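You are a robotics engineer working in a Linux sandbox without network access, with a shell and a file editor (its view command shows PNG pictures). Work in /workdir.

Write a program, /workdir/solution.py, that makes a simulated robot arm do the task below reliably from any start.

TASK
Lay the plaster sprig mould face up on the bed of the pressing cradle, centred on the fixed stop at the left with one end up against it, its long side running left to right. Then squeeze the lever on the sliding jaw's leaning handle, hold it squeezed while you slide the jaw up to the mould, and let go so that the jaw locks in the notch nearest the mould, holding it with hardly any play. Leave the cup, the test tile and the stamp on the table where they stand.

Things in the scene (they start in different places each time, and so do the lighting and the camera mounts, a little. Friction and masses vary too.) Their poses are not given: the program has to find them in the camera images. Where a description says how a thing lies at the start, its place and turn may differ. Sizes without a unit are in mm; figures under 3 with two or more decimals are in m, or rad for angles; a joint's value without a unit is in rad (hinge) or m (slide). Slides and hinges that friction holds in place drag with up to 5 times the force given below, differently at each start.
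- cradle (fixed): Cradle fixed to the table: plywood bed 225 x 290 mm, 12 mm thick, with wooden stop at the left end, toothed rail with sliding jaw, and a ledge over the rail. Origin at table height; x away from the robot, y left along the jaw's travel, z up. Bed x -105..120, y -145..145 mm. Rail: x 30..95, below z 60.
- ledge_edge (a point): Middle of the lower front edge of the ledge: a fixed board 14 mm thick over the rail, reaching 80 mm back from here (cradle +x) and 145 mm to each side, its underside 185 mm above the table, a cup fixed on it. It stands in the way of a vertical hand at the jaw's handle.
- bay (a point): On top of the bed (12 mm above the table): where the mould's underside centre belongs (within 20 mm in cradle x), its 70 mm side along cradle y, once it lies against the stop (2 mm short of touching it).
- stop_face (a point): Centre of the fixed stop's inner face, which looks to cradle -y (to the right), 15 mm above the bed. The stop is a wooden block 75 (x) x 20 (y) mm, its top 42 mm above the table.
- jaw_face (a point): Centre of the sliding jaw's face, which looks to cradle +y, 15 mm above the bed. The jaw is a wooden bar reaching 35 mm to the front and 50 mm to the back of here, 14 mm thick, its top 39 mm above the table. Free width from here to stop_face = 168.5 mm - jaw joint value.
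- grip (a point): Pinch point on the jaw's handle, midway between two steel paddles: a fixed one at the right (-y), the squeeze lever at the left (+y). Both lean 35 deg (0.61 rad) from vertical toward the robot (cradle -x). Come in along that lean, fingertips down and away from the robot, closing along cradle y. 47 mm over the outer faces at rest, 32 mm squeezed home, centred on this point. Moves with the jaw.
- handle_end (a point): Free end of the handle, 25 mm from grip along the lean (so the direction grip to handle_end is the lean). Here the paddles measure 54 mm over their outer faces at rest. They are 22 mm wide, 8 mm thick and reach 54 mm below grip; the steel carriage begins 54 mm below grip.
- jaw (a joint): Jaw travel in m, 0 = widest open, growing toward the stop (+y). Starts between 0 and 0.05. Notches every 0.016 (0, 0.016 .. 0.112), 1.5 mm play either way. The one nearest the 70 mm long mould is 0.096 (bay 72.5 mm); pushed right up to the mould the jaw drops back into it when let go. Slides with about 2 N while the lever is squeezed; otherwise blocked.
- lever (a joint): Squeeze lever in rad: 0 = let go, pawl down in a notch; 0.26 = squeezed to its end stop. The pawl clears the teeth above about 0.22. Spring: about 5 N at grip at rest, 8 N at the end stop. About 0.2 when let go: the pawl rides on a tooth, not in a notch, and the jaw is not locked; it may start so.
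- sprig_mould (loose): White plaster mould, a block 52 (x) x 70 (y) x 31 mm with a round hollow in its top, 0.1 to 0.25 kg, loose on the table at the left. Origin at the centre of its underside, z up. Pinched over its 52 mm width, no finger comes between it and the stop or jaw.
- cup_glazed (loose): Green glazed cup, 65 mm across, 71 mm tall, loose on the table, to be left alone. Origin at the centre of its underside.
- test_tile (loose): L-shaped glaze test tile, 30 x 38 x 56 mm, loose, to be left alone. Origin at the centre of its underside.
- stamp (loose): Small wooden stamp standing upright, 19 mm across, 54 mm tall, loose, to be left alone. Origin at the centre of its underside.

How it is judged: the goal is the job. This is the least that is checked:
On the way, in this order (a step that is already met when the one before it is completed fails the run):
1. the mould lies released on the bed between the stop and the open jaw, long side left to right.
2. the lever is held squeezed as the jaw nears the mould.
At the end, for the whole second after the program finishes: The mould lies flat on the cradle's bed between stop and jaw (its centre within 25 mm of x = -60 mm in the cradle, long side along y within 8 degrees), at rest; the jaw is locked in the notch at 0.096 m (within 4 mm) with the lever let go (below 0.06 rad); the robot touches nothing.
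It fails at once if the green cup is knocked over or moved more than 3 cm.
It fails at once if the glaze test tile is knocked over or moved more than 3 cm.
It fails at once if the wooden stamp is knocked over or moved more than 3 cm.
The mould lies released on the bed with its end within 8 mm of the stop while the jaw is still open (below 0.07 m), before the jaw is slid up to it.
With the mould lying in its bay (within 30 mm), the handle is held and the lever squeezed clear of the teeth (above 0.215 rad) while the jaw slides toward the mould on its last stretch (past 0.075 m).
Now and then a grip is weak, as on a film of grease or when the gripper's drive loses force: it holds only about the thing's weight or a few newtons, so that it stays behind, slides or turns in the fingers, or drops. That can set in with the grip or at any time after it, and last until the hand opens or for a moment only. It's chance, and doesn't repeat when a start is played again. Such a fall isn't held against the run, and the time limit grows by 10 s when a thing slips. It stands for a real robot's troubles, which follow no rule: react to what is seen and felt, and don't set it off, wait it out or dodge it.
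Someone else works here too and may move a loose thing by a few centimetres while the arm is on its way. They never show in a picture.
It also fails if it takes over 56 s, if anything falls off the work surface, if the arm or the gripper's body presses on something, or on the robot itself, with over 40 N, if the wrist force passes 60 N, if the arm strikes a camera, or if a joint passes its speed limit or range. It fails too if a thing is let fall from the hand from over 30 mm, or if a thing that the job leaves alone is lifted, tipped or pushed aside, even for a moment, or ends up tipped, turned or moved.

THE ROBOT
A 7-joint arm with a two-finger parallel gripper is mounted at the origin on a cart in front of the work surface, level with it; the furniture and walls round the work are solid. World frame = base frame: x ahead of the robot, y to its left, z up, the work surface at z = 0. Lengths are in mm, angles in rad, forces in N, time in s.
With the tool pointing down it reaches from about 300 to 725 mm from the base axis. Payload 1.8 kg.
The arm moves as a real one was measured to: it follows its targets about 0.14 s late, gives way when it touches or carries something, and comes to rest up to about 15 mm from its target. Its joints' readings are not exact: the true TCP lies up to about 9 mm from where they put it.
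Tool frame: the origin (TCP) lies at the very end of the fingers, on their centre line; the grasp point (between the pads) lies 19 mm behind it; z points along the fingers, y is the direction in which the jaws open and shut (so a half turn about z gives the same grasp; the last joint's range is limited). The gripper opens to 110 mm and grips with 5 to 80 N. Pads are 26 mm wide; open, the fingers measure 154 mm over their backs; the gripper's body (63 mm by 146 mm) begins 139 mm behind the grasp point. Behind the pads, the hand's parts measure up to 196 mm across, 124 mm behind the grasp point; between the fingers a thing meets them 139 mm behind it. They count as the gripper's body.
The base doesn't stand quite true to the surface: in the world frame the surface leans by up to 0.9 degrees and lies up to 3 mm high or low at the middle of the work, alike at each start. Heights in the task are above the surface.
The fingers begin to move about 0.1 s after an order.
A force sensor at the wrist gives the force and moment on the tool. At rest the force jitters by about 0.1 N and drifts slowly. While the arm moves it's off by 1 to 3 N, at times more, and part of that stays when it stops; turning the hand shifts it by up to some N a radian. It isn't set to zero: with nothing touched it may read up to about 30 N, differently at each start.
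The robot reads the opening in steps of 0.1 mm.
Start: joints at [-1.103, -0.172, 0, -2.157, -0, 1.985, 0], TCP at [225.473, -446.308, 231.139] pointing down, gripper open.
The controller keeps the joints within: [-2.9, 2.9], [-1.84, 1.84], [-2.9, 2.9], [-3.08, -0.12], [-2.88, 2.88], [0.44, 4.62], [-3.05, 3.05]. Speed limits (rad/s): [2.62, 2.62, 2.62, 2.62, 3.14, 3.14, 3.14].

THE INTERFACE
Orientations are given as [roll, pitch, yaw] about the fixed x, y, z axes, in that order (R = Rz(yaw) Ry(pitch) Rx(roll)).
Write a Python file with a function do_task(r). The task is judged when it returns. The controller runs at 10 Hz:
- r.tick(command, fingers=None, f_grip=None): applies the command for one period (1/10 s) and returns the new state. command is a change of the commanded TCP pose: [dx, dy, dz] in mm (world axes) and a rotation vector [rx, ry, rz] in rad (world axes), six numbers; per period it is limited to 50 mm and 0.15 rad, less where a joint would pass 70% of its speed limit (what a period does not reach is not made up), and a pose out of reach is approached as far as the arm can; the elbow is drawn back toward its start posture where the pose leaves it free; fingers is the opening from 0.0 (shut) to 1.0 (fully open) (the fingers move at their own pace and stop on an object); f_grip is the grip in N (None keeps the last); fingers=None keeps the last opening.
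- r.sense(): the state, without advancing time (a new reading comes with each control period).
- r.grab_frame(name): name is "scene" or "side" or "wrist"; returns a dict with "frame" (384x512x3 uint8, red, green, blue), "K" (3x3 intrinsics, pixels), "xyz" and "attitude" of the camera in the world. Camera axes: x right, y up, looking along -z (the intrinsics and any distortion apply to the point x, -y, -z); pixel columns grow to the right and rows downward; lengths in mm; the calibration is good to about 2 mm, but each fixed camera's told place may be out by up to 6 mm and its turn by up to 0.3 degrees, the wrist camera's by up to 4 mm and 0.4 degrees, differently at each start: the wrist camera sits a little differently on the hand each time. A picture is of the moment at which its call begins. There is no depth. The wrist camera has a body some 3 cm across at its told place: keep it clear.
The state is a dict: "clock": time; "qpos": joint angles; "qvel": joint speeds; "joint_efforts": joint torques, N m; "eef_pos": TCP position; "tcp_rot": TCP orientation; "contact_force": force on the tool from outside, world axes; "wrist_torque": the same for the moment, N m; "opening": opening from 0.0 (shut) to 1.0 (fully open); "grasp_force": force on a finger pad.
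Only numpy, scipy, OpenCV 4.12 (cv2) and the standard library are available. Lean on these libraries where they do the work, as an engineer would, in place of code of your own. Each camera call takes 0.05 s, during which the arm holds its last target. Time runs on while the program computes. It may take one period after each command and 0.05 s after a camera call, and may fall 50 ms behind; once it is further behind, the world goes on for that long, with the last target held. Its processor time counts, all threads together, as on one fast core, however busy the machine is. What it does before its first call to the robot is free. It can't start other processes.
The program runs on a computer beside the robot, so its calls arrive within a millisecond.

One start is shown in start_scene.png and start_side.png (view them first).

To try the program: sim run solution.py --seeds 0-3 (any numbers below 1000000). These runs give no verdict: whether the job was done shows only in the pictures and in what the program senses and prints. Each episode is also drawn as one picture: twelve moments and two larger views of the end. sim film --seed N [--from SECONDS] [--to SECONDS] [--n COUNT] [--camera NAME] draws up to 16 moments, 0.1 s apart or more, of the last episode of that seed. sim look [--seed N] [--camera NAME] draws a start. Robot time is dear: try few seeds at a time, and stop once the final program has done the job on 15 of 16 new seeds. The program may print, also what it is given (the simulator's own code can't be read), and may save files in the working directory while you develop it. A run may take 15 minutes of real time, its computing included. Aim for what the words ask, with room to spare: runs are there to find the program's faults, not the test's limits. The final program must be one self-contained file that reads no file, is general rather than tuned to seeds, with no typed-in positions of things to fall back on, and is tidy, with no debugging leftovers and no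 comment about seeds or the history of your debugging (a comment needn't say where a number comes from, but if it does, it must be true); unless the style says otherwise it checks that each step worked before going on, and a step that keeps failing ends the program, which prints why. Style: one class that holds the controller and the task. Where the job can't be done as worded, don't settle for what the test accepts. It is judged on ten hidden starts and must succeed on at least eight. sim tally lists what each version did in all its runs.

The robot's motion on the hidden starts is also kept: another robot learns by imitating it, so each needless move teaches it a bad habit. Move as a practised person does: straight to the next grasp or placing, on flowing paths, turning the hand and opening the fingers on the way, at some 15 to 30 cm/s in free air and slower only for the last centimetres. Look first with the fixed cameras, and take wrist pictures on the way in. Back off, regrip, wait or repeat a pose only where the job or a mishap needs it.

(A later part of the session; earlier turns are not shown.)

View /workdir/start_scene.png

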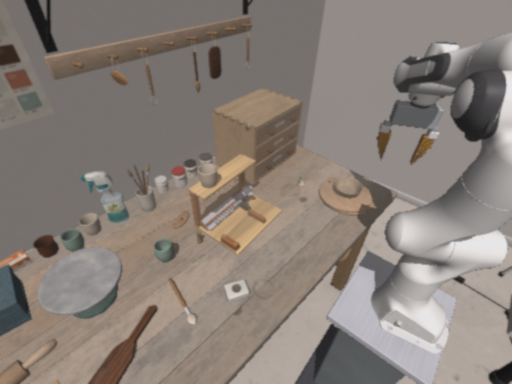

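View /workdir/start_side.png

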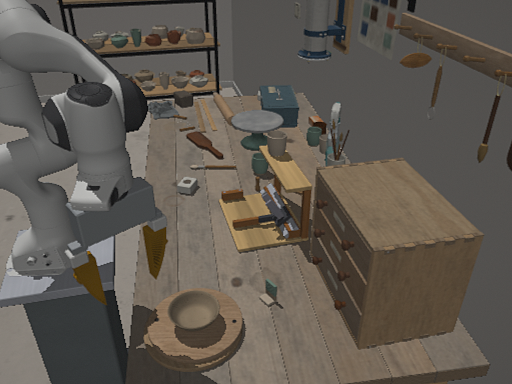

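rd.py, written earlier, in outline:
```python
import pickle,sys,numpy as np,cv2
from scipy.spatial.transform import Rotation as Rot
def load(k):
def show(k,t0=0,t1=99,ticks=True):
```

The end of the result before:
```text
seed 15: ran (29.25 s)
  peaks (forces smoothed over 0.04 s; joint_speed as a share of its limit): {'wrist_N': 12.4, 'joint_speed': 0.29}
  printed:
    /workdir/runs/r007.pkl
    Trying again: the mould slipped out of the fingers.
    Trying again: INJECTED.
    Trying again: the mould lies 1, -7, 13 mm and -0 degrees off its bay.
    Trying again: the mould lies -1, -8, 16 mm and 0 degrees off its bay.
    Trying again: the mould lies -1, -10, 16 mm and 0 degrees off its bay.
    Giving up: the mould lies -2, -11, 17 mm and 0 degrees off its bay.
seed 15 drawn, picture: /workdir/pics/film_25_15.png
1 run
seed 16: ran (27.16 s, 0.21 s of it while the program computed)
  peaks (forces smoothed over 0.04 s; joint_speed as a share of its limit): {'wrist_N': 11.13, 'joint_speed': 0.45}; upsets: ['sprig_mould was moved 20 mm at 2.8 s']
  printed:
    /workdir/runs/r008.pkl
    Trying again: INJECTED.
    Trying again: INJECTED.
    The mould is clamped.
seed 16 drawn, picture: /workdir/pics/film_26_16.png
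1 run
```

```bash
cd /workdir; python3 rd.py 7 4 17.5 | cut -c1-170; python3 -c "
import rd;rd.sheet(7,range(8,38),cols=6,s=.63);rd.sheet(8,range(7,37),'z1.png',cols=6,s=.63)"
```

View /workdir/z0.png

View /workdir/z1.png

```text
4.00 glide/pick_mould           [-74.8 299.0  31.1] e [-0.8 -0.4 10.3] tr [1.5 1.0 7.1] F [ 0.1  0.1 -0.3] w 76.0 g 0.0 yaw -53
4.10 settle/pick_mould          [-75.0 300.7  28.6] e [-1.0  1.3  7.7] tr [1.8 1.1 6.4] F [-0.3  0.7 -0.5] w 76.0 g 0.0 yaw -53
4.20 settle/pick_mould          [-74.6 301.4  27.4] e [-0.6  2.0  6.5] tr [2.1 0.7 4.7] F [-0.5  0.6 -0.3] w 76.0 g 0.0 yaw -53
4.30 settle/pick_mould          [-73.5 300.9  26.4] e [0.5 1.5 5.5] tr [ 2.3 -0.0  2.4] F [-0.5  0.2  0.6] w 76.0 g 0.0 yaw -53
4.40 settle/pick_mould          [-71.9 299.5  25.3] e [2.1 0.1 4.5] tr [ 2.2 -0.5  0.5] F [0.4 0.1 0.7] w 76.0 g 0.0 yaw -53
4.50 settle/pick_mould          [-70.5 297.7  23.8] e [ 3.5 -1.7  3.0] tr [ 1.4 -0.6 -1.1] F [0.2 0.3 0.1] w 76.0 g 0.0 yaw -53
4.60 close_fingers/pick_mould   [-69.8 296.2  22.0] e [ 4.1 -3.2  1.1] tr [ 0.2  0.0 -2.1] F [0.1 0.1 0.5] w 76.0 g 0.0 yaw -53
4.70 close_fingers/pick_mould   [-70.3 295.8  20.3] e [ 3.7 -3.6 -0.5] tr [ 0.2  0.0 -2.1] F [-0.5 -0.3  1.9] w 50.2 g 24.9 yaw -53
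4.80 close_fingers/pick_mould   [-70.2 296.0  20.2] e [ 3.8 -3.4 -0.7] tr [ 0.2  0.0 -2.1] F [-0.7 -0.6  7.0] w 49.8 g 40.0 yaw -53
4.90 glide/carry_mould          [-70.1 296.2  20.2] e [ 3.8 -3.2 -7.6] tr [ 0.2  0.0 -2.1] F [ 0.5 -0.5  2.8] w 49.8 g 40.0 yaw -53
5.00 glide/carry_mould          [-70.9 297.3  20.6] e [  3.0  -2.0 -21.3] tr [-1.1  1.1 -1.9] F [ 0.2  0.3 -0.3] w 55.2 g 0.0 yaw -53
5.10 glide/carry_mould          [-72.0 300.0  24.6] e [  1.8   0.7 -38.2] tr [-1.7  1.5 -1.8] F [-0.5 -0.3 -0.8] w 55.9 g 0.0 yaw -53
      fit 8 track_mould_in_hand mould_outline [-73.7 299.8  32.5] [ 1.1 -0.3 44.1] jaw 0.0 sup 1.00 hits 72/0  31ms
5.25 glide/carry_mould          [-71.7 301.1  43.4] e [  1.9   6.6 -37.7] tr [-1.8  1.5 -1.6] F [ 0.6  0.2 -0.8] w 56.0 g 0.0 yaw -54
5.35 glide/carry_mould          [-70.6 298.3  59.6] e [  2.4  20.7 -25.9] tr [-2.0  1.4 -1.0] F [1.9 0.5 0.3] w 56.0 g 0.0 yaw -57
5.45 glide/carry_mould          [-67.2 289.7  74.0] e [  5.2  29.2 -13.6] tr [-2.2  1.3 -0.5] F [-0.3  2.0  1.7] w 56.0 g 0.0 yaw -60
      fit 9 track_mould_in_hand mould_outline [-72.6 298.7  34.4] [ 1.8 -0.5 42.7] jaw 0.0 sup 0.95 hits 75/0  31ms
5.60 glide/carry_mould          [-62.3 268.5  84.7] e [  9.4  25.7 -15.8] tr [-2.6  1.6 -0.0] F [ 0.8 -0.7 -2.7] w 12.2 g 0.0 yaw -64
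5.70 glide/move                 [-62.2 254.7  89.3] e [  9.5  11.9 -14.5] tr [-3.2  1.7  0.1] F [ 0.6 -1.0 -0.1] w 1.5 g 0.0 yaw -64
5.80 regain_mould/persist       [-62.6 246.3  94.4] e [ 9.1  3.6 -9.4] tr [-6.7  1.6  1.0] F [ 0.5 -0.6  0.5] w 27.4 g 0.0 yaw -64
5.90 regain_mould/persist       [-64.9 244.0  98.1] e [ 6.8  1.3 -5.7] tr [-9.9  0.4  3.1] F [ 0.5  0.4 -0.2] w 67.2 g 0.0 yaw -64
6.00 regain_mould/persist       [-68.6 244.0 100.1] e [ 3.2  1.3 -3.7] tr [-12.3  -0.1   5.1] F [-0.6  1.1 -0.2] w 83.7 g 0.0 yaw -64
      fit 10 find_mould mould_outline [-73.4 301.1  31.3] [ 0.4 -0.1 44.2] jaw 0.0 sup 1.00 hits 70/0  28ms
      fit 10 find_mould mould_outline [-106.6  335.8   31.6] [ 0.3 -0.0 43.5] jaw 0.0 sup 0.17 hits 15/0  31ms
6.15 glide/pick_mould           [-73.2 244.7 101.9] e [-1.3 -3.7 -1.5] tr [-13.4  -0.5   6.4] F [0.4 0.1 0.4] w 85.9 g 0.0 yaw -63
      fit 11 track_mould mould_outline [-73.2 301.4  30.8] [ 0.4 -0.2 44.4] jaw 0.0 sup 1.00 hits 69/0  16ms
6.30 glide/pick_mould           [-75.8 248.5 102.8] e [ -3.7 -11.2   0.6] tr [-12.9  -1.2   7.0] F [ 0.4 -0.5  0.7] w 86.0 g 0.0 yaw -61
6.40 glide/pick_mould           [-78.8 254.2 102.8] e [ -6.3 -22.3   3.2] tr [-12.2  -1.5   7.2] F [ 1.3 -1.8 -0.2] w 86.0 g 0.0 yaw -58
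      fit 12 track_mould mould_outline [-73.8 302.4  30.4] [ 0.4 -0.2 44.5] jaw 0.0 sup 1.00 hits 72/0  16ms
6.55 glide/pick_mould           [-85.2 269.2 104.0] e [-11.8 -27.5  10.7] tr [-11.7  -1.7   7.2] F [-1.0  0.0  0.0] w 86.0 g 0.0 yaw -54
6.65 glide/pick_mould           [-89.0 282.2 102.8] e [-15.3 -20.0  28.0] tr [-11.2  -1.7   7.1] F [-0.7 -0.0  1.3] w 86.0 g 0.0 yaw -53
      fit 13 track_mould mould_outline [-74.4 302.9  28.8] [ 0.4 -0.2 44.8] jaw 0.0 sup 1.00 hits 81/0  12ms
6.80 glide/pick_mould           [-92.6 297.5  89.2] e [-18.3  -5.3  34.3] tr [-10.1  -1.7   6.7] F [-1.0  1.3  0.2] w 76.6 g 0.0 yaw -53
6.90 glide/pick_mould           [-92.3 301.1  73.7] e [-17.9  -1.7  31.6] tr [-8.0 -1.5  6.2] F [-0.8  1.3  1.5] w 76.1 g 0.0 yaw -53
7.00 glide/pick_mould           [-90.6 300.8  56.5] e [-16.2  -2.1  23.3] tr [-3.8 -1.2  4.9] F [-1.8  0.6  0.6] w 76.0 g 0.0 yaw -53
7.10 glide/pick_mould           [-87.8 298.9  41.6] e [-13.3  -4.0  14.6] tr [ 1.3 -0.6  4.4] F [ 0.4  0.5 -0.2] w 76.0 g 0.0 yaw -53
7.20 glide/pick_mould           [-83.5 298.0  31.3] e [-9.0 -4.9  8.7] tr [5.8 0.8 4.6] F [ 0.8 -0.2 -1.2] w 76.0 g 0.0 yaw -53
7.30 glide/pick_mould           [-78.5 298.8  25.8] e [-4.1 -4.1  3.5] tr [9.0 2.5 5.2] F [-0.4 -0.3 -0.2] w 76.0 g 0.0 yaw -53
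7.40 settle/pick_mould          [-74.2 301.1  24.4] e [ 0.3 -1.8  2.1] tr [10.4  3.9  5.6] F [ 0.7  0.1 -0.5] w 76.0 g 0.0 yaw -53
7.50 close_fingers/pick_mould   [-71.0 303.9  25.4] e [3.4 1.0 3.0] tr [10.3  4.5  5.0] F [ 0.4  0.6 -0.2] w 76.0 g 0.0 yaw -53
7.60 close_fingers/pick_mould   [-70.0 305.7  26.3] e [4.4 2.8 4.0] tr [10.3  4.5  5.0] F [ 1.3  1.7 -0.5] w 50.2 g 19.4 yaw -53
7.70 close_fingers/pick_mould   [-69.9 306.3  26.3] e [4.6 3.4 4.0] tr [10.3  4.5  5.0] F [-0.3  0.2  1.1] w 49.7 g 39.9 yaw -53
7.80 glide/move                 [-69.6 306.4  26.5] e [ 4.8  3.5 -2.9] tr [10.3  4.5  5.0] F [-0.3  0.4 -0.9] w 49.7 g 39.9 yaw -53
7.90 glide/move                 [-68.4 306.6  27.2] e [  5.9   3.8 -16.1] tr [8.7 3.3 3.6] F [-0.0 -0.3 -1.7] w 49.7 g 39.9 yaw -53
8.00 glide/move                 [-66.9 306.4  30.8] e [  7.4   3.7 -32.5] tr [7.5 2.6 2.6] F [-0.5  1.1 -2.7] w 49.7 g 39.9 yaw -53
8.10 glide/move                 [-65.3 305.3  41.3] e [  8.9   2.7 -42.0] tr [6.9 2.3 2.5] F [-1.5  1.3 -2.8] w 49.7 g 39.9 yaw -53
8.20 glide/move                 [-63.2 303.6  58.9] e [ 10.4  11.5 -37.6] tr [6.1 2.1 2.7] F [ 0.3  1.5 -0.9] w 49.7 g 39.9 yaw -54
8.30 glide/move                 [-61.1 298.5  78.1] e [ 11.5  24.8 -21.8] tr [5.2 2.0 3.1] F [-1.2  1.7 -1.4] w 49.7 g 39.9 yaw -56
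8.40 glide/move                 [-57.8 287.5  92.9] e [13.7 32.5 -8.7] tr [4.1 2.4 3.5] F [-0.0  0.9 -0.1] w 49.7 g 39.9 yaw -57
8.50 glide/move                 [-55.5 271.0  99.8] e [15.0 34.5 -2.9] tr [2.7 2.8 3.8] F [1.2 0.9 0.4] w 49.7 g 39.9 yaw -59
8.60 glide/move                 [-56.1 250.6 100.5] e [13.4 32.8 -2.7] tr [1.3 3.0 3.8] F [-0.7  1.4 -1.8] w 49.7 g 39.9 yaw -61
8.70 glide/move                 [-58.1 229.1  98.9] e [10.3 30.0 -4.5] tr [-0.0  3.4  3.9] F [ 0.2  0.5 -2.2] w 49.7 g 39.9 yaw -62
8.80 glide/move                 [-59.4 208.7  97.5] e [ 7.9 28.3 -6.0] tr [-1.1  4.0  4.2] F [-0.0 -0.7 -3.5] w 49.7 g 39.9 yaw -64
8.90 glide/move                 [-60.0 189.8  97.0] e [ 6.3 28.0 -6.3] tr [-1.9  4.7  4.7] F [-0.4 -0.0 -0.6] w 49.7 g 39.9 yaw -66
9.00 glide/move                 [-60.2 171.6  97.2] e [ 5.1 28.5 -5.5] tr [-2.6  5.5  5.2] F [ 0.3  0.6 -1.8] w 49.7 g 39.9 yaw -67
9.10 glide/move                 [-60.3 153.6  97.7] e [ 3.9 29.1 -3.9] tr [-3.2  6.3  5.8] F [ 1.3  1.3 -1.0] w 49.7 g 39.9 yaw -69
9.20 glide/move                 [-60.3 135.5  97.9] e [ 2.9 29.7 -1.9] tr [-3.7  7.0  6.2] F [-1.1  0.6 -1.5] w 49.7 g 39.9 yaw -71
9.30 glide/move                 [-60.3 117.4  97.4] e [ 1.9 30.0  0.4] tr [-4.1  7.6  6.6] F [ 0.8  0.6 -0.7] w 49.7 g 39.9 yaw -72
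9.40 glide/move                 [-60.1  99.2  95.6] e [ 1.1 29.9  3.7] tr [-4.5  8.2  7.0] F [-0.6  0.9 -1.4] w 49.7 g 39.9 yaw -74
9.50 glide/move                 [-59.8  81.6  91.9] e [ 0.6 27.3 11.1] tr [-4.7  8.8  7.3] F [-0.1  1.1 -0.8] w 49.7 g 39.9 yaw -76
9.60 glide/move                 [-60.2  66.4  85.7] e [ 0.2 13.3 20.4] tr [-4.9  9.2  7.8] F [-0.4 -2.5 -1.9] w 49.7 g 39.9 yaw -76
9.70 glide/move                 [-62.5  58.3  77.3] e [-2.1  5.2 22.9] tr [-5.1  9.7  8.8] F [ 0.5 -0.9 -1.5] w 49.7 g 39.9 yaw -76
9.80 glide/move                 [-65.7  57.2  67.5] e [-5.2  4.0 20.8] tr [-4.5  8.6  9.7] F [ 1.2 -0.3 -1.8] w 49.7 g 39.9 yaw -76
9.90 glide/move                 [-67.6  58.1  58.4] e [-7.1  5.0 17.1] tr [-2.8  7.2  9.0] F [ 0.4  0.6 -1.9] w 49.7 g 39.9 yaw -76
10.00 glide/move                 [-67.4  58.7  51.1] e [-6.9  5.5 12.4] tr [-0.3  5.5  7.7] F [ 1.0  1.5 -1.8] w 49.7 g 39.9 yaw -76
10.10 settle/carry_mould         [-66.8  58.0  45.4] e [-6.3  4.8  6.7] tr [2.1 3.6 6.1] F [ 0.0  0.1 -0.8] w 49.7 g 39.9 yaw -76
10.20 settle/carry_mould         [-66.3  56.0  41.6] e [-5.8  2.9  2.9] tr [4.3 1.9 4.7] F [-0.2  0.5 -2.0] w 49.7 g 39.9 yaw -76
10.30 settle/carry_mould         [-65.3  53.8  39.9] e [-4.8  0.6  1.2] tr [6.3 0.9 3.7] F [-0.5  0.2 -1.5] w 49.7 g 39.9 yaw -76
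10.40 settle/carry_mould         [-63.5  52.1  39.5] e [-3.0 -1.1  0.8] tr [8.0 0.7 3.2] F [-0.6  0.4 -1.8] w 49.7 g 39.9 yaw -76
10.50 settle/carry_mould         [-61.4  51.4  39.6] e [-0.9 -1.8  0.9] tr [9.1 1.1 3.0] F [ 0.2  0.3 -1.2] w 49.7 g 39.9 yaw -76
10.60 glide/move                 [-59.5  51.6  40.1] e [ 1.0 -1.6 -5.6] tr [9.4 1.8 2.6] F [ 0.0  0.5 -1.4] w 49.7 g 39.9 yaw -76
10.70 glide/move                 [-56.3  52.7  42.3] e [  4.2  -0.4 -14.8] tr [9.1 2.3 2.2] F [0.4 0.1 0.0] w 71.9 g 0.0 yaw -76
10.80 glide/move                 [-52.9  54.1  46.7] e [  7.5   1.0 -18.4] tr [8.0 2.4 1.2] F [ 0.2  0.4 -0.2] w 79.0 g 0.0 yaw -76
10.90 glide/move                 [-50.9  55.2  52.6] e [  9.5   2.2 -18.1] tr [5.5 2.1 0.9] F [ 0.7  0.6 -0.3] w 79.9 g 0.0 yaw -76
11.00 glide/move                 [-50.9  55.8  58.8] e [  9.5   2.8 -14.9] tr [2.2 1.4 2.5] F [ 0.7  1.7 -0.0] w 80.0 g 0.0 yaw -76
11.10 carry_mould/lay_mould      [-52.5  55.9  64.6] e [ 7.9  2.9 -9.1] tr [-1.1  0.4  4.6] F [-0.2  0.4  0.0] w 80.0 g 0.0 yaw -76
11.20 carry_mould/lay_mould      [-53.8  55.8  69.5] e [ 6.6  2.8 -4.2] tr [-3.8 -0.6  6.8] F [0.3 1.0 1.0] w 54.2 g 0.0 yaw -76
11.30 glide/move                 [-54.5  55.9  73.1] e [-0.8  0.1 -3.4] tr [ 0.0 -0.0  8.2] F [ 0.1 -0.1  0.6] w 14.9 g 0.0 yaw -76
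11.40 glide/move                 [-54.1  57.0  76.1] e [ -0.3   1.3 -11.4] tr [ 0.3 -0.1  7.0] F [ 0.5 -0.2 -0.8] w 40.8 g 0.0 yaw -76
11.50 glide/move                 [-53.1  58.6  80.8] e [  0.6   2.9 -14.3] tr [ 0.3 -0.4  5.2] F [ 0.6  0.4 -0.0] w 76.6 g 0.0 yaw -76
11.60 glide/move                 [-51.7  59.9  86.9] e [  2.0   4.2 -13.5] tr [ 0.1 -1.3  3.8] F [0.8 0.5 1.1] w 84.9 g 0.0 yaw -76
11.70 glide/move                 [-50.9  60.3  92.8] e [  2.8   4.6 -10.1] tr [-0.6 -2.8  4.0] F [0.4 0.3 0.7] w 85.9 g 0.0 yaw -76
      fit 14 find_mould mould_outline [-57.6  51.2  42.3] [ 0.4 -0.0 20.8] jaw 0.0 sup 0.99 hits 89/0  35ms
      fit 14 find_mould mould_outline [ 73.7 -18.1  34.4] [ -0.3  -0.2 179.7] jaw 0.0 sup 0.37 hits 33/0  44ms
11.85 glide/pick_mould           [-51.2  58.7  98.4] e [ 5.1  6.5 -7.3] tr [-1.6 -4.3  4.8] F [-0.1  0.5  0.3] w 86.0 g 0.0 yaw -77
      fit 15 track_mould mould_outline [-57.7  51.0  42.3] [ 0.4 -0.1 20.8] jaw 0.0 sup 0.99 hits 89/0  28ms
12.00 glide/pick_mould           [-52.1  54.8 101.5] e [5.4 4.0 9.0] tr [-2.4 -5.4  5.9] F [-0.2 -0.1  1.4] w 86.0 g 0.0 yaw -77
12.10 glide/pick_mould           [-53.9  52.0  99.2] e [ 3.6  1.1 26.0] tr [-3.1 -5.7  6.5] F [0.8 0.4 1.3] w 77.5 g 0.0 yaw -77
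      fit 16 track_mould mould_outline [-58.0  51.0  41.3] [ 0.4 -0.1 20.9] jaw 0.0 sup 1.00 hits 90/0  23ms
12.25 glide/pick_mould           [-58.7  49.6  86.3] e [-0.8 -1.3 28.3] tr [-3.3 -5.7  6.7] F [ 0.2 -0.0  0.7] w 76.1 g 0.0 yaw -77
12.35 glide/pick_mould           [-60.9  49.4  74.3] e [-3.0 -1.6 26.3] tr [-3.1 -5.4  6.1] F [-1.0  0.8  0.5] w 76.0 g 0.0 yaw -77
12.45 glide/pick_mould           [-62.2  49.6  61.6] e [-4.3 -1.4 20.5] tr [-2.1 -5.0  4.3] F [-0.7  1.6  0.2] w 76.0 g 0.0 yaw -77
12.55 glide/pick_mould           [-62.3  50.0  50.4] e [-4.3 -1.1 14.2] tr [-0.7 -4.6  3.1] F [ 0.5 -0.3  0.0] w 76.0 g 0.0 yaw -77
12.65 glide/pick_mould           [-61.7  50.3  41.8] e [-3.7 -0.7  7.0] tr [ 0.8 -4.2  2.2] F [ 0.3  0.4 -0.9] w 76.0 g 0.0 yaw -77
12.75 settle/pick_mould          [-61.3  50.4  36.4] e [-3.3 -0.6  1.6] tr [ 2.1 -4.0  2.0] F [ 0.5  1.0 -0.4] w 76.0 g 0.0 yaw -77
12.85 close_fingers/pick_mould   [-60.8  50.4  34.5] e [-2.8 -0.6 -0.3] tr [ 3.3 -3.7  1.9] F [ 0.3  0.2 -0.5] w 76.0 g 0.0 yaw -77
12.95 close_fingers/pick_mould   [-59.7  50.4  34.7] e [-1.7 -0.7 -0.1] tr [ 3.3 -3.7  1.9] F [-2.3 -1.7  2.6] w 50.2 g 20.8 yaw -77
13.05 close_fingers/pick_mould   [-59.6  50.3  34.7] e [-1.6 -0.8 -0.0] tr [ 3.3 -3.7  1.9] F [ 0.1  0.4 -1.0] w 49.7 g 39.9 yaw -77
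13.15 glide/carry_mould          [-59.5  50.3  34.8] e [-1.5 -0.7 -7.0] tr [ 3.3 -3.7  1.9] F [-0.0  0.3 -1.1] w 49.7 g 39.9 yaw -77
13.25 glide/carry_mould          [-58.6  50.4  35.5] e [ -0.7  -0.5 -20.3] tr [ 3.8 -3.5  1.9] F [ 0.1 -0.2 -1.9] w 49.7 g 39.9 yaw -77
13.35 glide/carry_mould          [-57.0  50.8  40.0] e [  0.9  -0.1 -36.8] tr [ 3.9 -3.4  1.8] F [-0.2 -0.9 -2.7] w 49.7 g 39.9 yaw -77
      fit 17 track_mould_in_hand mould_outline [-57.1  50.3  47.3] [ 1.2  0.2 21.0] jaw 0.0 sup 1.00 hits 66/0  36ms
      fit 17 track_cradle bed_outline [ 1.3 -5.8  9.3] [ 0.2  0.1 -0.1] jaw 26.0 sup 0.82 hits 71/41  59ms
13.50 glide/carry_mould          [-53.3  52.0  58.2] e [  4.7  -2.3 -28.3] tr [ 3.8 -3.3  1.9] F [-0.3  0.6 -3.7] w 49.7 g 39.9 yaw -81
13.60 glide/carry_mould          [-51.6  53.9  71.2] e [  6.5  -5.1 -17.4] tr [ 3.6 -3.4  2.4] F [ 0.9 -1.1 -2.2] w 49.7 g 39.9 yaw -86
13.70 glide/carry_mould          [-51.3  57.4  80.0] e [ 7.0 -6.2 -8.1] tr [ 3.2 -3.5  3.0] F [ 0.7 -1.4 -2.5] w 49.7 g 39.9 yaw -91
      fit 18 track_mould_in_hand mould_outline [-51.6  56.8  87.4] [ 1.3 -0.3 13.3] jaw 0.0 sup 1.00 hits 66/0  19ms
      fit 18 track_cradle bed_outline [ 0.0 -4.8  6.5] [ 0.1  0.0 -0.5] jaw 25.2 sup 0.95 hits 74/44  31ms
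13.85 glide/carry_mould          [-52.0  63.3  83.9] e [ 7.1 -6.2  2.6] tr [ 2.7 -3.7  3.4] F [ 0.9  0.5 -2.2] w 49.7 g 39.9 yaw -96
13.95 glide/carry_mould          [-54.2  66.4  82.5] e [ 5.1 -5.3 15.5] tr [ 2.4 -3.9  3.7] F [-0.1  1.1 -0.7] w 49.7 g 39.9 yaw -98
14.05 glide/carry_mould          [-56.5  68.8  76.9] e [ 2.8 -4.8 22.6] tr [ 1.9 -3.9  4.0] F [-0.4  0.8 -0.2] w 49.7 g 39.9 yaw -98
      fit 19 track_mould_in_hand mould_outline [-56.7  68.2  84.5] [ 1.2 -0.1  1.4] jaw 0.0 sup 0.97 hits 64/0  24ms
      fit 19 track_cradle bed_outline [ 1.1 -4.3  4.2] [ 0.1  0.0 -0.1] jaw 24.6 sup 0.83 hits 65/35  40ms
14.20 glide/carry_mould          [-59.2  70.7  61.6] e [-0.5 -5.1 18.5] tr [ 1.3 -3.8  5.0] F [-0.2  0.5 -1.5] w 49.7 g 39.9 yaw -98
14.30 glide/carry_mould          [-60.0  71.3  51.3] e [-1.2 -6.0 14.4] tr [ 1.3 -3.2  4.7] F [ 1.1 -0.2 -2.0] w 49.7 g 39.9 yaw -98
14.40 glide/carry_mould          [-60.0  72.6  42.5] e [-1.2 -5.9  9.8] tr [ 1.6 -2.1  4.5] F [ 0.6  0.5 -2.1] w 49.7 g 39.9 yaw -98
14.50 glide/carry_mould          [-59.9  74.5  36.0] e [-1.1 -4.1  3.7] tr [ 2.0 -1.0  4.7] F [ 0.2  0.2 -1.9] w 49.7 g 39.9 yaw -98
14.60 nudge/seat_mould           [-59.2  75.7  34.9] e [-0.7 -5.9  5.1] tr [ 2.4 -0.0  5.0] F [ 0.3 -0.4 -1.5] w 49.7 g 39.9 yaw -98
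14.70 nudge/seat_mould           [-58.5  78.1  34.9] e [-0.2 -6.5  7.5] tr [ 2.4 -0.0  5.0] F [ 0.2 -0.2  0.6] w 49.7 g 39.9 yaw -98
14.80 nudge/seat_mould           [-58.2  79.5  34.9] e [ 0.2 -8.1 10.0] tr [ 2.4 -0.0  5.0] F [-0.3 -2.9  3.3] w 49.7 g 39.9 yaw -98
14.90 nudge/seat_mould           [-58.2  79.5  34.9] e [  0.3 -11.1  10.0] tr [ 2.4 -0.0  5.0] F [-0.6 -3.8  3.8] w 49.7 g 39.9 yaw -98
15.00 nudge/seat_mould           [-58.2  79.6  34.9] e [  0.4 -14.0  10.0] tr [ 2.4 -0.0  5.0] F [ 0.0 -5.0  3.9] w 49.7 g 39.9 yaw -98
15.10 nudge/seat_mould           [-58.2  79.6  34.9] e [  0.5 -17.0  10.0] tr [ 2.4 -0.0  5.0] F [ 0.3 -6.0  3.9] w 49.7 g 39.9 yaw -98
15.20 nudge/seat_mould           [-58.2  79.7  34.9] e [  0.6 -20.0  10.0] tr [ 2.4 -0.0  5.0] F [ 0.3 -7.2  3.4] w 49.7 g 39.9 yaw -98
15.30 nudge/seat_mould           [-58.2  79.5  34.9] e [ 0.0 -0.2  0.0] tr [ 0.0 -0.0  5.0] F [-0.6 -3.1  3.7] w 49.7 g 39.9 yaw -98
15.40 nudge/seat_mould           [-58.2  79.4  34.9] e [ 0.1 -0.3  0.0] tr [ 0.0 -0.0  5.0] F [0.4 0.2 0.5] w 66.1 g 0.0 yaw -98
15.50 glide/line_up_with_handle  [-58.1  79.4  34.9] e [ 0.1 -0.2 -6.9] tr [ 0.0 -0.0  5.0] F [0.2 0.2 0.1] w 69.5 g 0.0 yaw -98
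15.60 glide/line_up_with_handle  [-57.4  79.5  36.3] e [  0.7  -0.1 -19.5] tr [-0.0  0.1  5.0] F [ 0.2  0.3 -0.5] w 70.0 g 0.0 yaw -98
15.70 glide/line_up_with_handle  [-56.8  79.4  43.0] e [  1.2  -0.1 -33.8] tr [-0.2  0.1  4.7] F [ 0.2  0.3 -2.6] w 70.0 g 0.0 yaw -98
15.80 glide/line_up_with_handle  [-56.1  79.1  58.2] e [  1.8  -0.3 -46.7] tr [-0.3  0.1  4.6] F [-1.0  1.8 -1.6] w 70.0 g 0.0 yaw -98
      fit 20 track_mould mould_outline [-58.0  79.2  45.1] [-0.6 -0.2 -0.1] jaw 0.0 sup 0.98 hits 88/0  23ms
      fit 20 track_cradle bed_outline [ 0.4 -2.3  2.8] [0.1 0.0 0.1] jaw 21.1 sup 0.60 hits 60/27  47ms
      fit 20 track_cradle bed_outline [ 0.3 -2.1  2.4] [0.1 0.0 0.1] jaw 20.8 sup 0.60 hits 60/27  71ms
15.95 glide/move                 [-52.8  78.9  91.8] e [  5.2  -0.4 -13.1] tr [-0.3  0.1  4.5] F [ 0.9 -2.1  2.9] w 70.0 g 0.0 yaw -98
16.05 regain_mould/persist       [-51.8  79.2 105.8] e [ 6.1 -0.1  0.9] tr [-2.2  0.3  4.2] F [-0.7 -0.1  2.9] w 83.3 g 0.0 yaw -98
      fit 21 find_mould mould_outline [-58.3  80.0  42.3] [ -0.3  -0.2 179.9] jaw 0.0 sup 1.00 hits 90/0  19ms
      fit 21 find_mould mould_outline [83.3 63.6 20.3] [ -0.3  -0.2 179.7] jaw 0.0 sup 0.40 hits 36/0  27ms
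16.20 glide/pick_mould           [-53.1  80.1 109.8] e [4.9 0.3 7.9] tr [-4.3  0.3  3.9] F [ 0.7  0.5 -0.1] w 85.9 g 0.0 yaw -98
      fit 22 track_mould mould_outline [-58.3  80.0  41.6] [ -0.4  -0.2 180.0] jaw 0.0 sup 1.00 hits 90/0  20ms
16.35 glide/pick_mould           [-57.9  80.4 106.0] e [ 0.2  0.6 18.8] tr [-6.0  0.1  2.3] F [0.8 1.0 0.8] w 76.6 g 0.0 yaw -98
16.45 glide/pick_mould           [-61.5  80.1  98.7] e [-3.3  0.3 30.0] tr [-6.0 -0.1  1.6] F [0.7 0.9 0.4] w 76.1 g 0.0 yaw -98
      fit 23 track_mould mould_outline [-58.3  79.4  41.3] [ -0.5  -0.2 179.9] jaw 0.0 sup 1.00 hits 90/0  16ms
16.60 glide/pick_mould           [-64.3  79.8  78.4] e [-6.0  0.4 23.1] tr [-5.6 -0.1  1.5] F [ 0.1 -0.4 -0.4] w 76.0 g 0.0 yaw -98
16.70 glide/pick_mould           [-64.9  79.6  64.4] e [-6.6  0.2 18.3] tr [-4.3 -0.1  1.4] F [ 0.3 -0.1  0.4] w 76.0 g 0.0 yaw -98
16.80 glide/pick_mould           [-64.3  79.7  52.3] e [-6.0  0.2 12.6] tr [-2.2 -0.1  1.3] F [ 0.8  0.0 -0.3] w 76.0 g 0.0 yaw -98
16.90 glide/pick_mould           [-63.3  79.8  43.1] e [-4.9  0.3  7.9] tr [-0.2 -0.2  2.3] F [ 0.1  0.0 -0.8] w 76.0 g 0.0 yaw -98
17.00 glide/pick_mould           [-62.3  79.7  37.3] e [-4.0  0.2  2.6] tr [ 1.6 -0.3  3.4] F [0.4 0.2 0.1] w 76.0 g 0.0 yaw -98
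17.10 settle/pick_mould          [-61.5  79.5  35.4] e [-3.2  0.1  0.6] tr [ 3.0 -0.4  4.2] F [ 0.4  0.5 -0.2] w 76.0 g 0.0 yaw -98
17.20 close_fingers/pick_mould   [-60.4  79.4  35.7] e [-2.1 -0.1  0.9] tr [ 4.1 -0.4  4.2] F [ 0.0  0.7 -0.3] w 76.0 g 0.0 yaw -98
17.30 close_fingers/pick_mould   [-59.3  79.3  36.0] e [-0.9 -0.1  1.3] tr [ 4.1 -0.4  4.2] F [0.2 0.8 3.2] w 50.2 g 20.7 yaw -98
17.40 close_fingers/pick_mould   [-59.1  79.3  36.1] e [-0.7 -0.2  1.3] tr [ 4.1 -0.4  4.2] F [-0.0  0.1 -1.3] w 49.7 g 39.9 yaw -98
17.50 glide/carry_mould          [-59.0  79.2  36.1] e [-0.7 -0.2 -5.7] tr [ 4.1 -0.4  4.2] F [ 0.1 -0.1 -2.0] w 49.7 g 39.9 yaw -98
```

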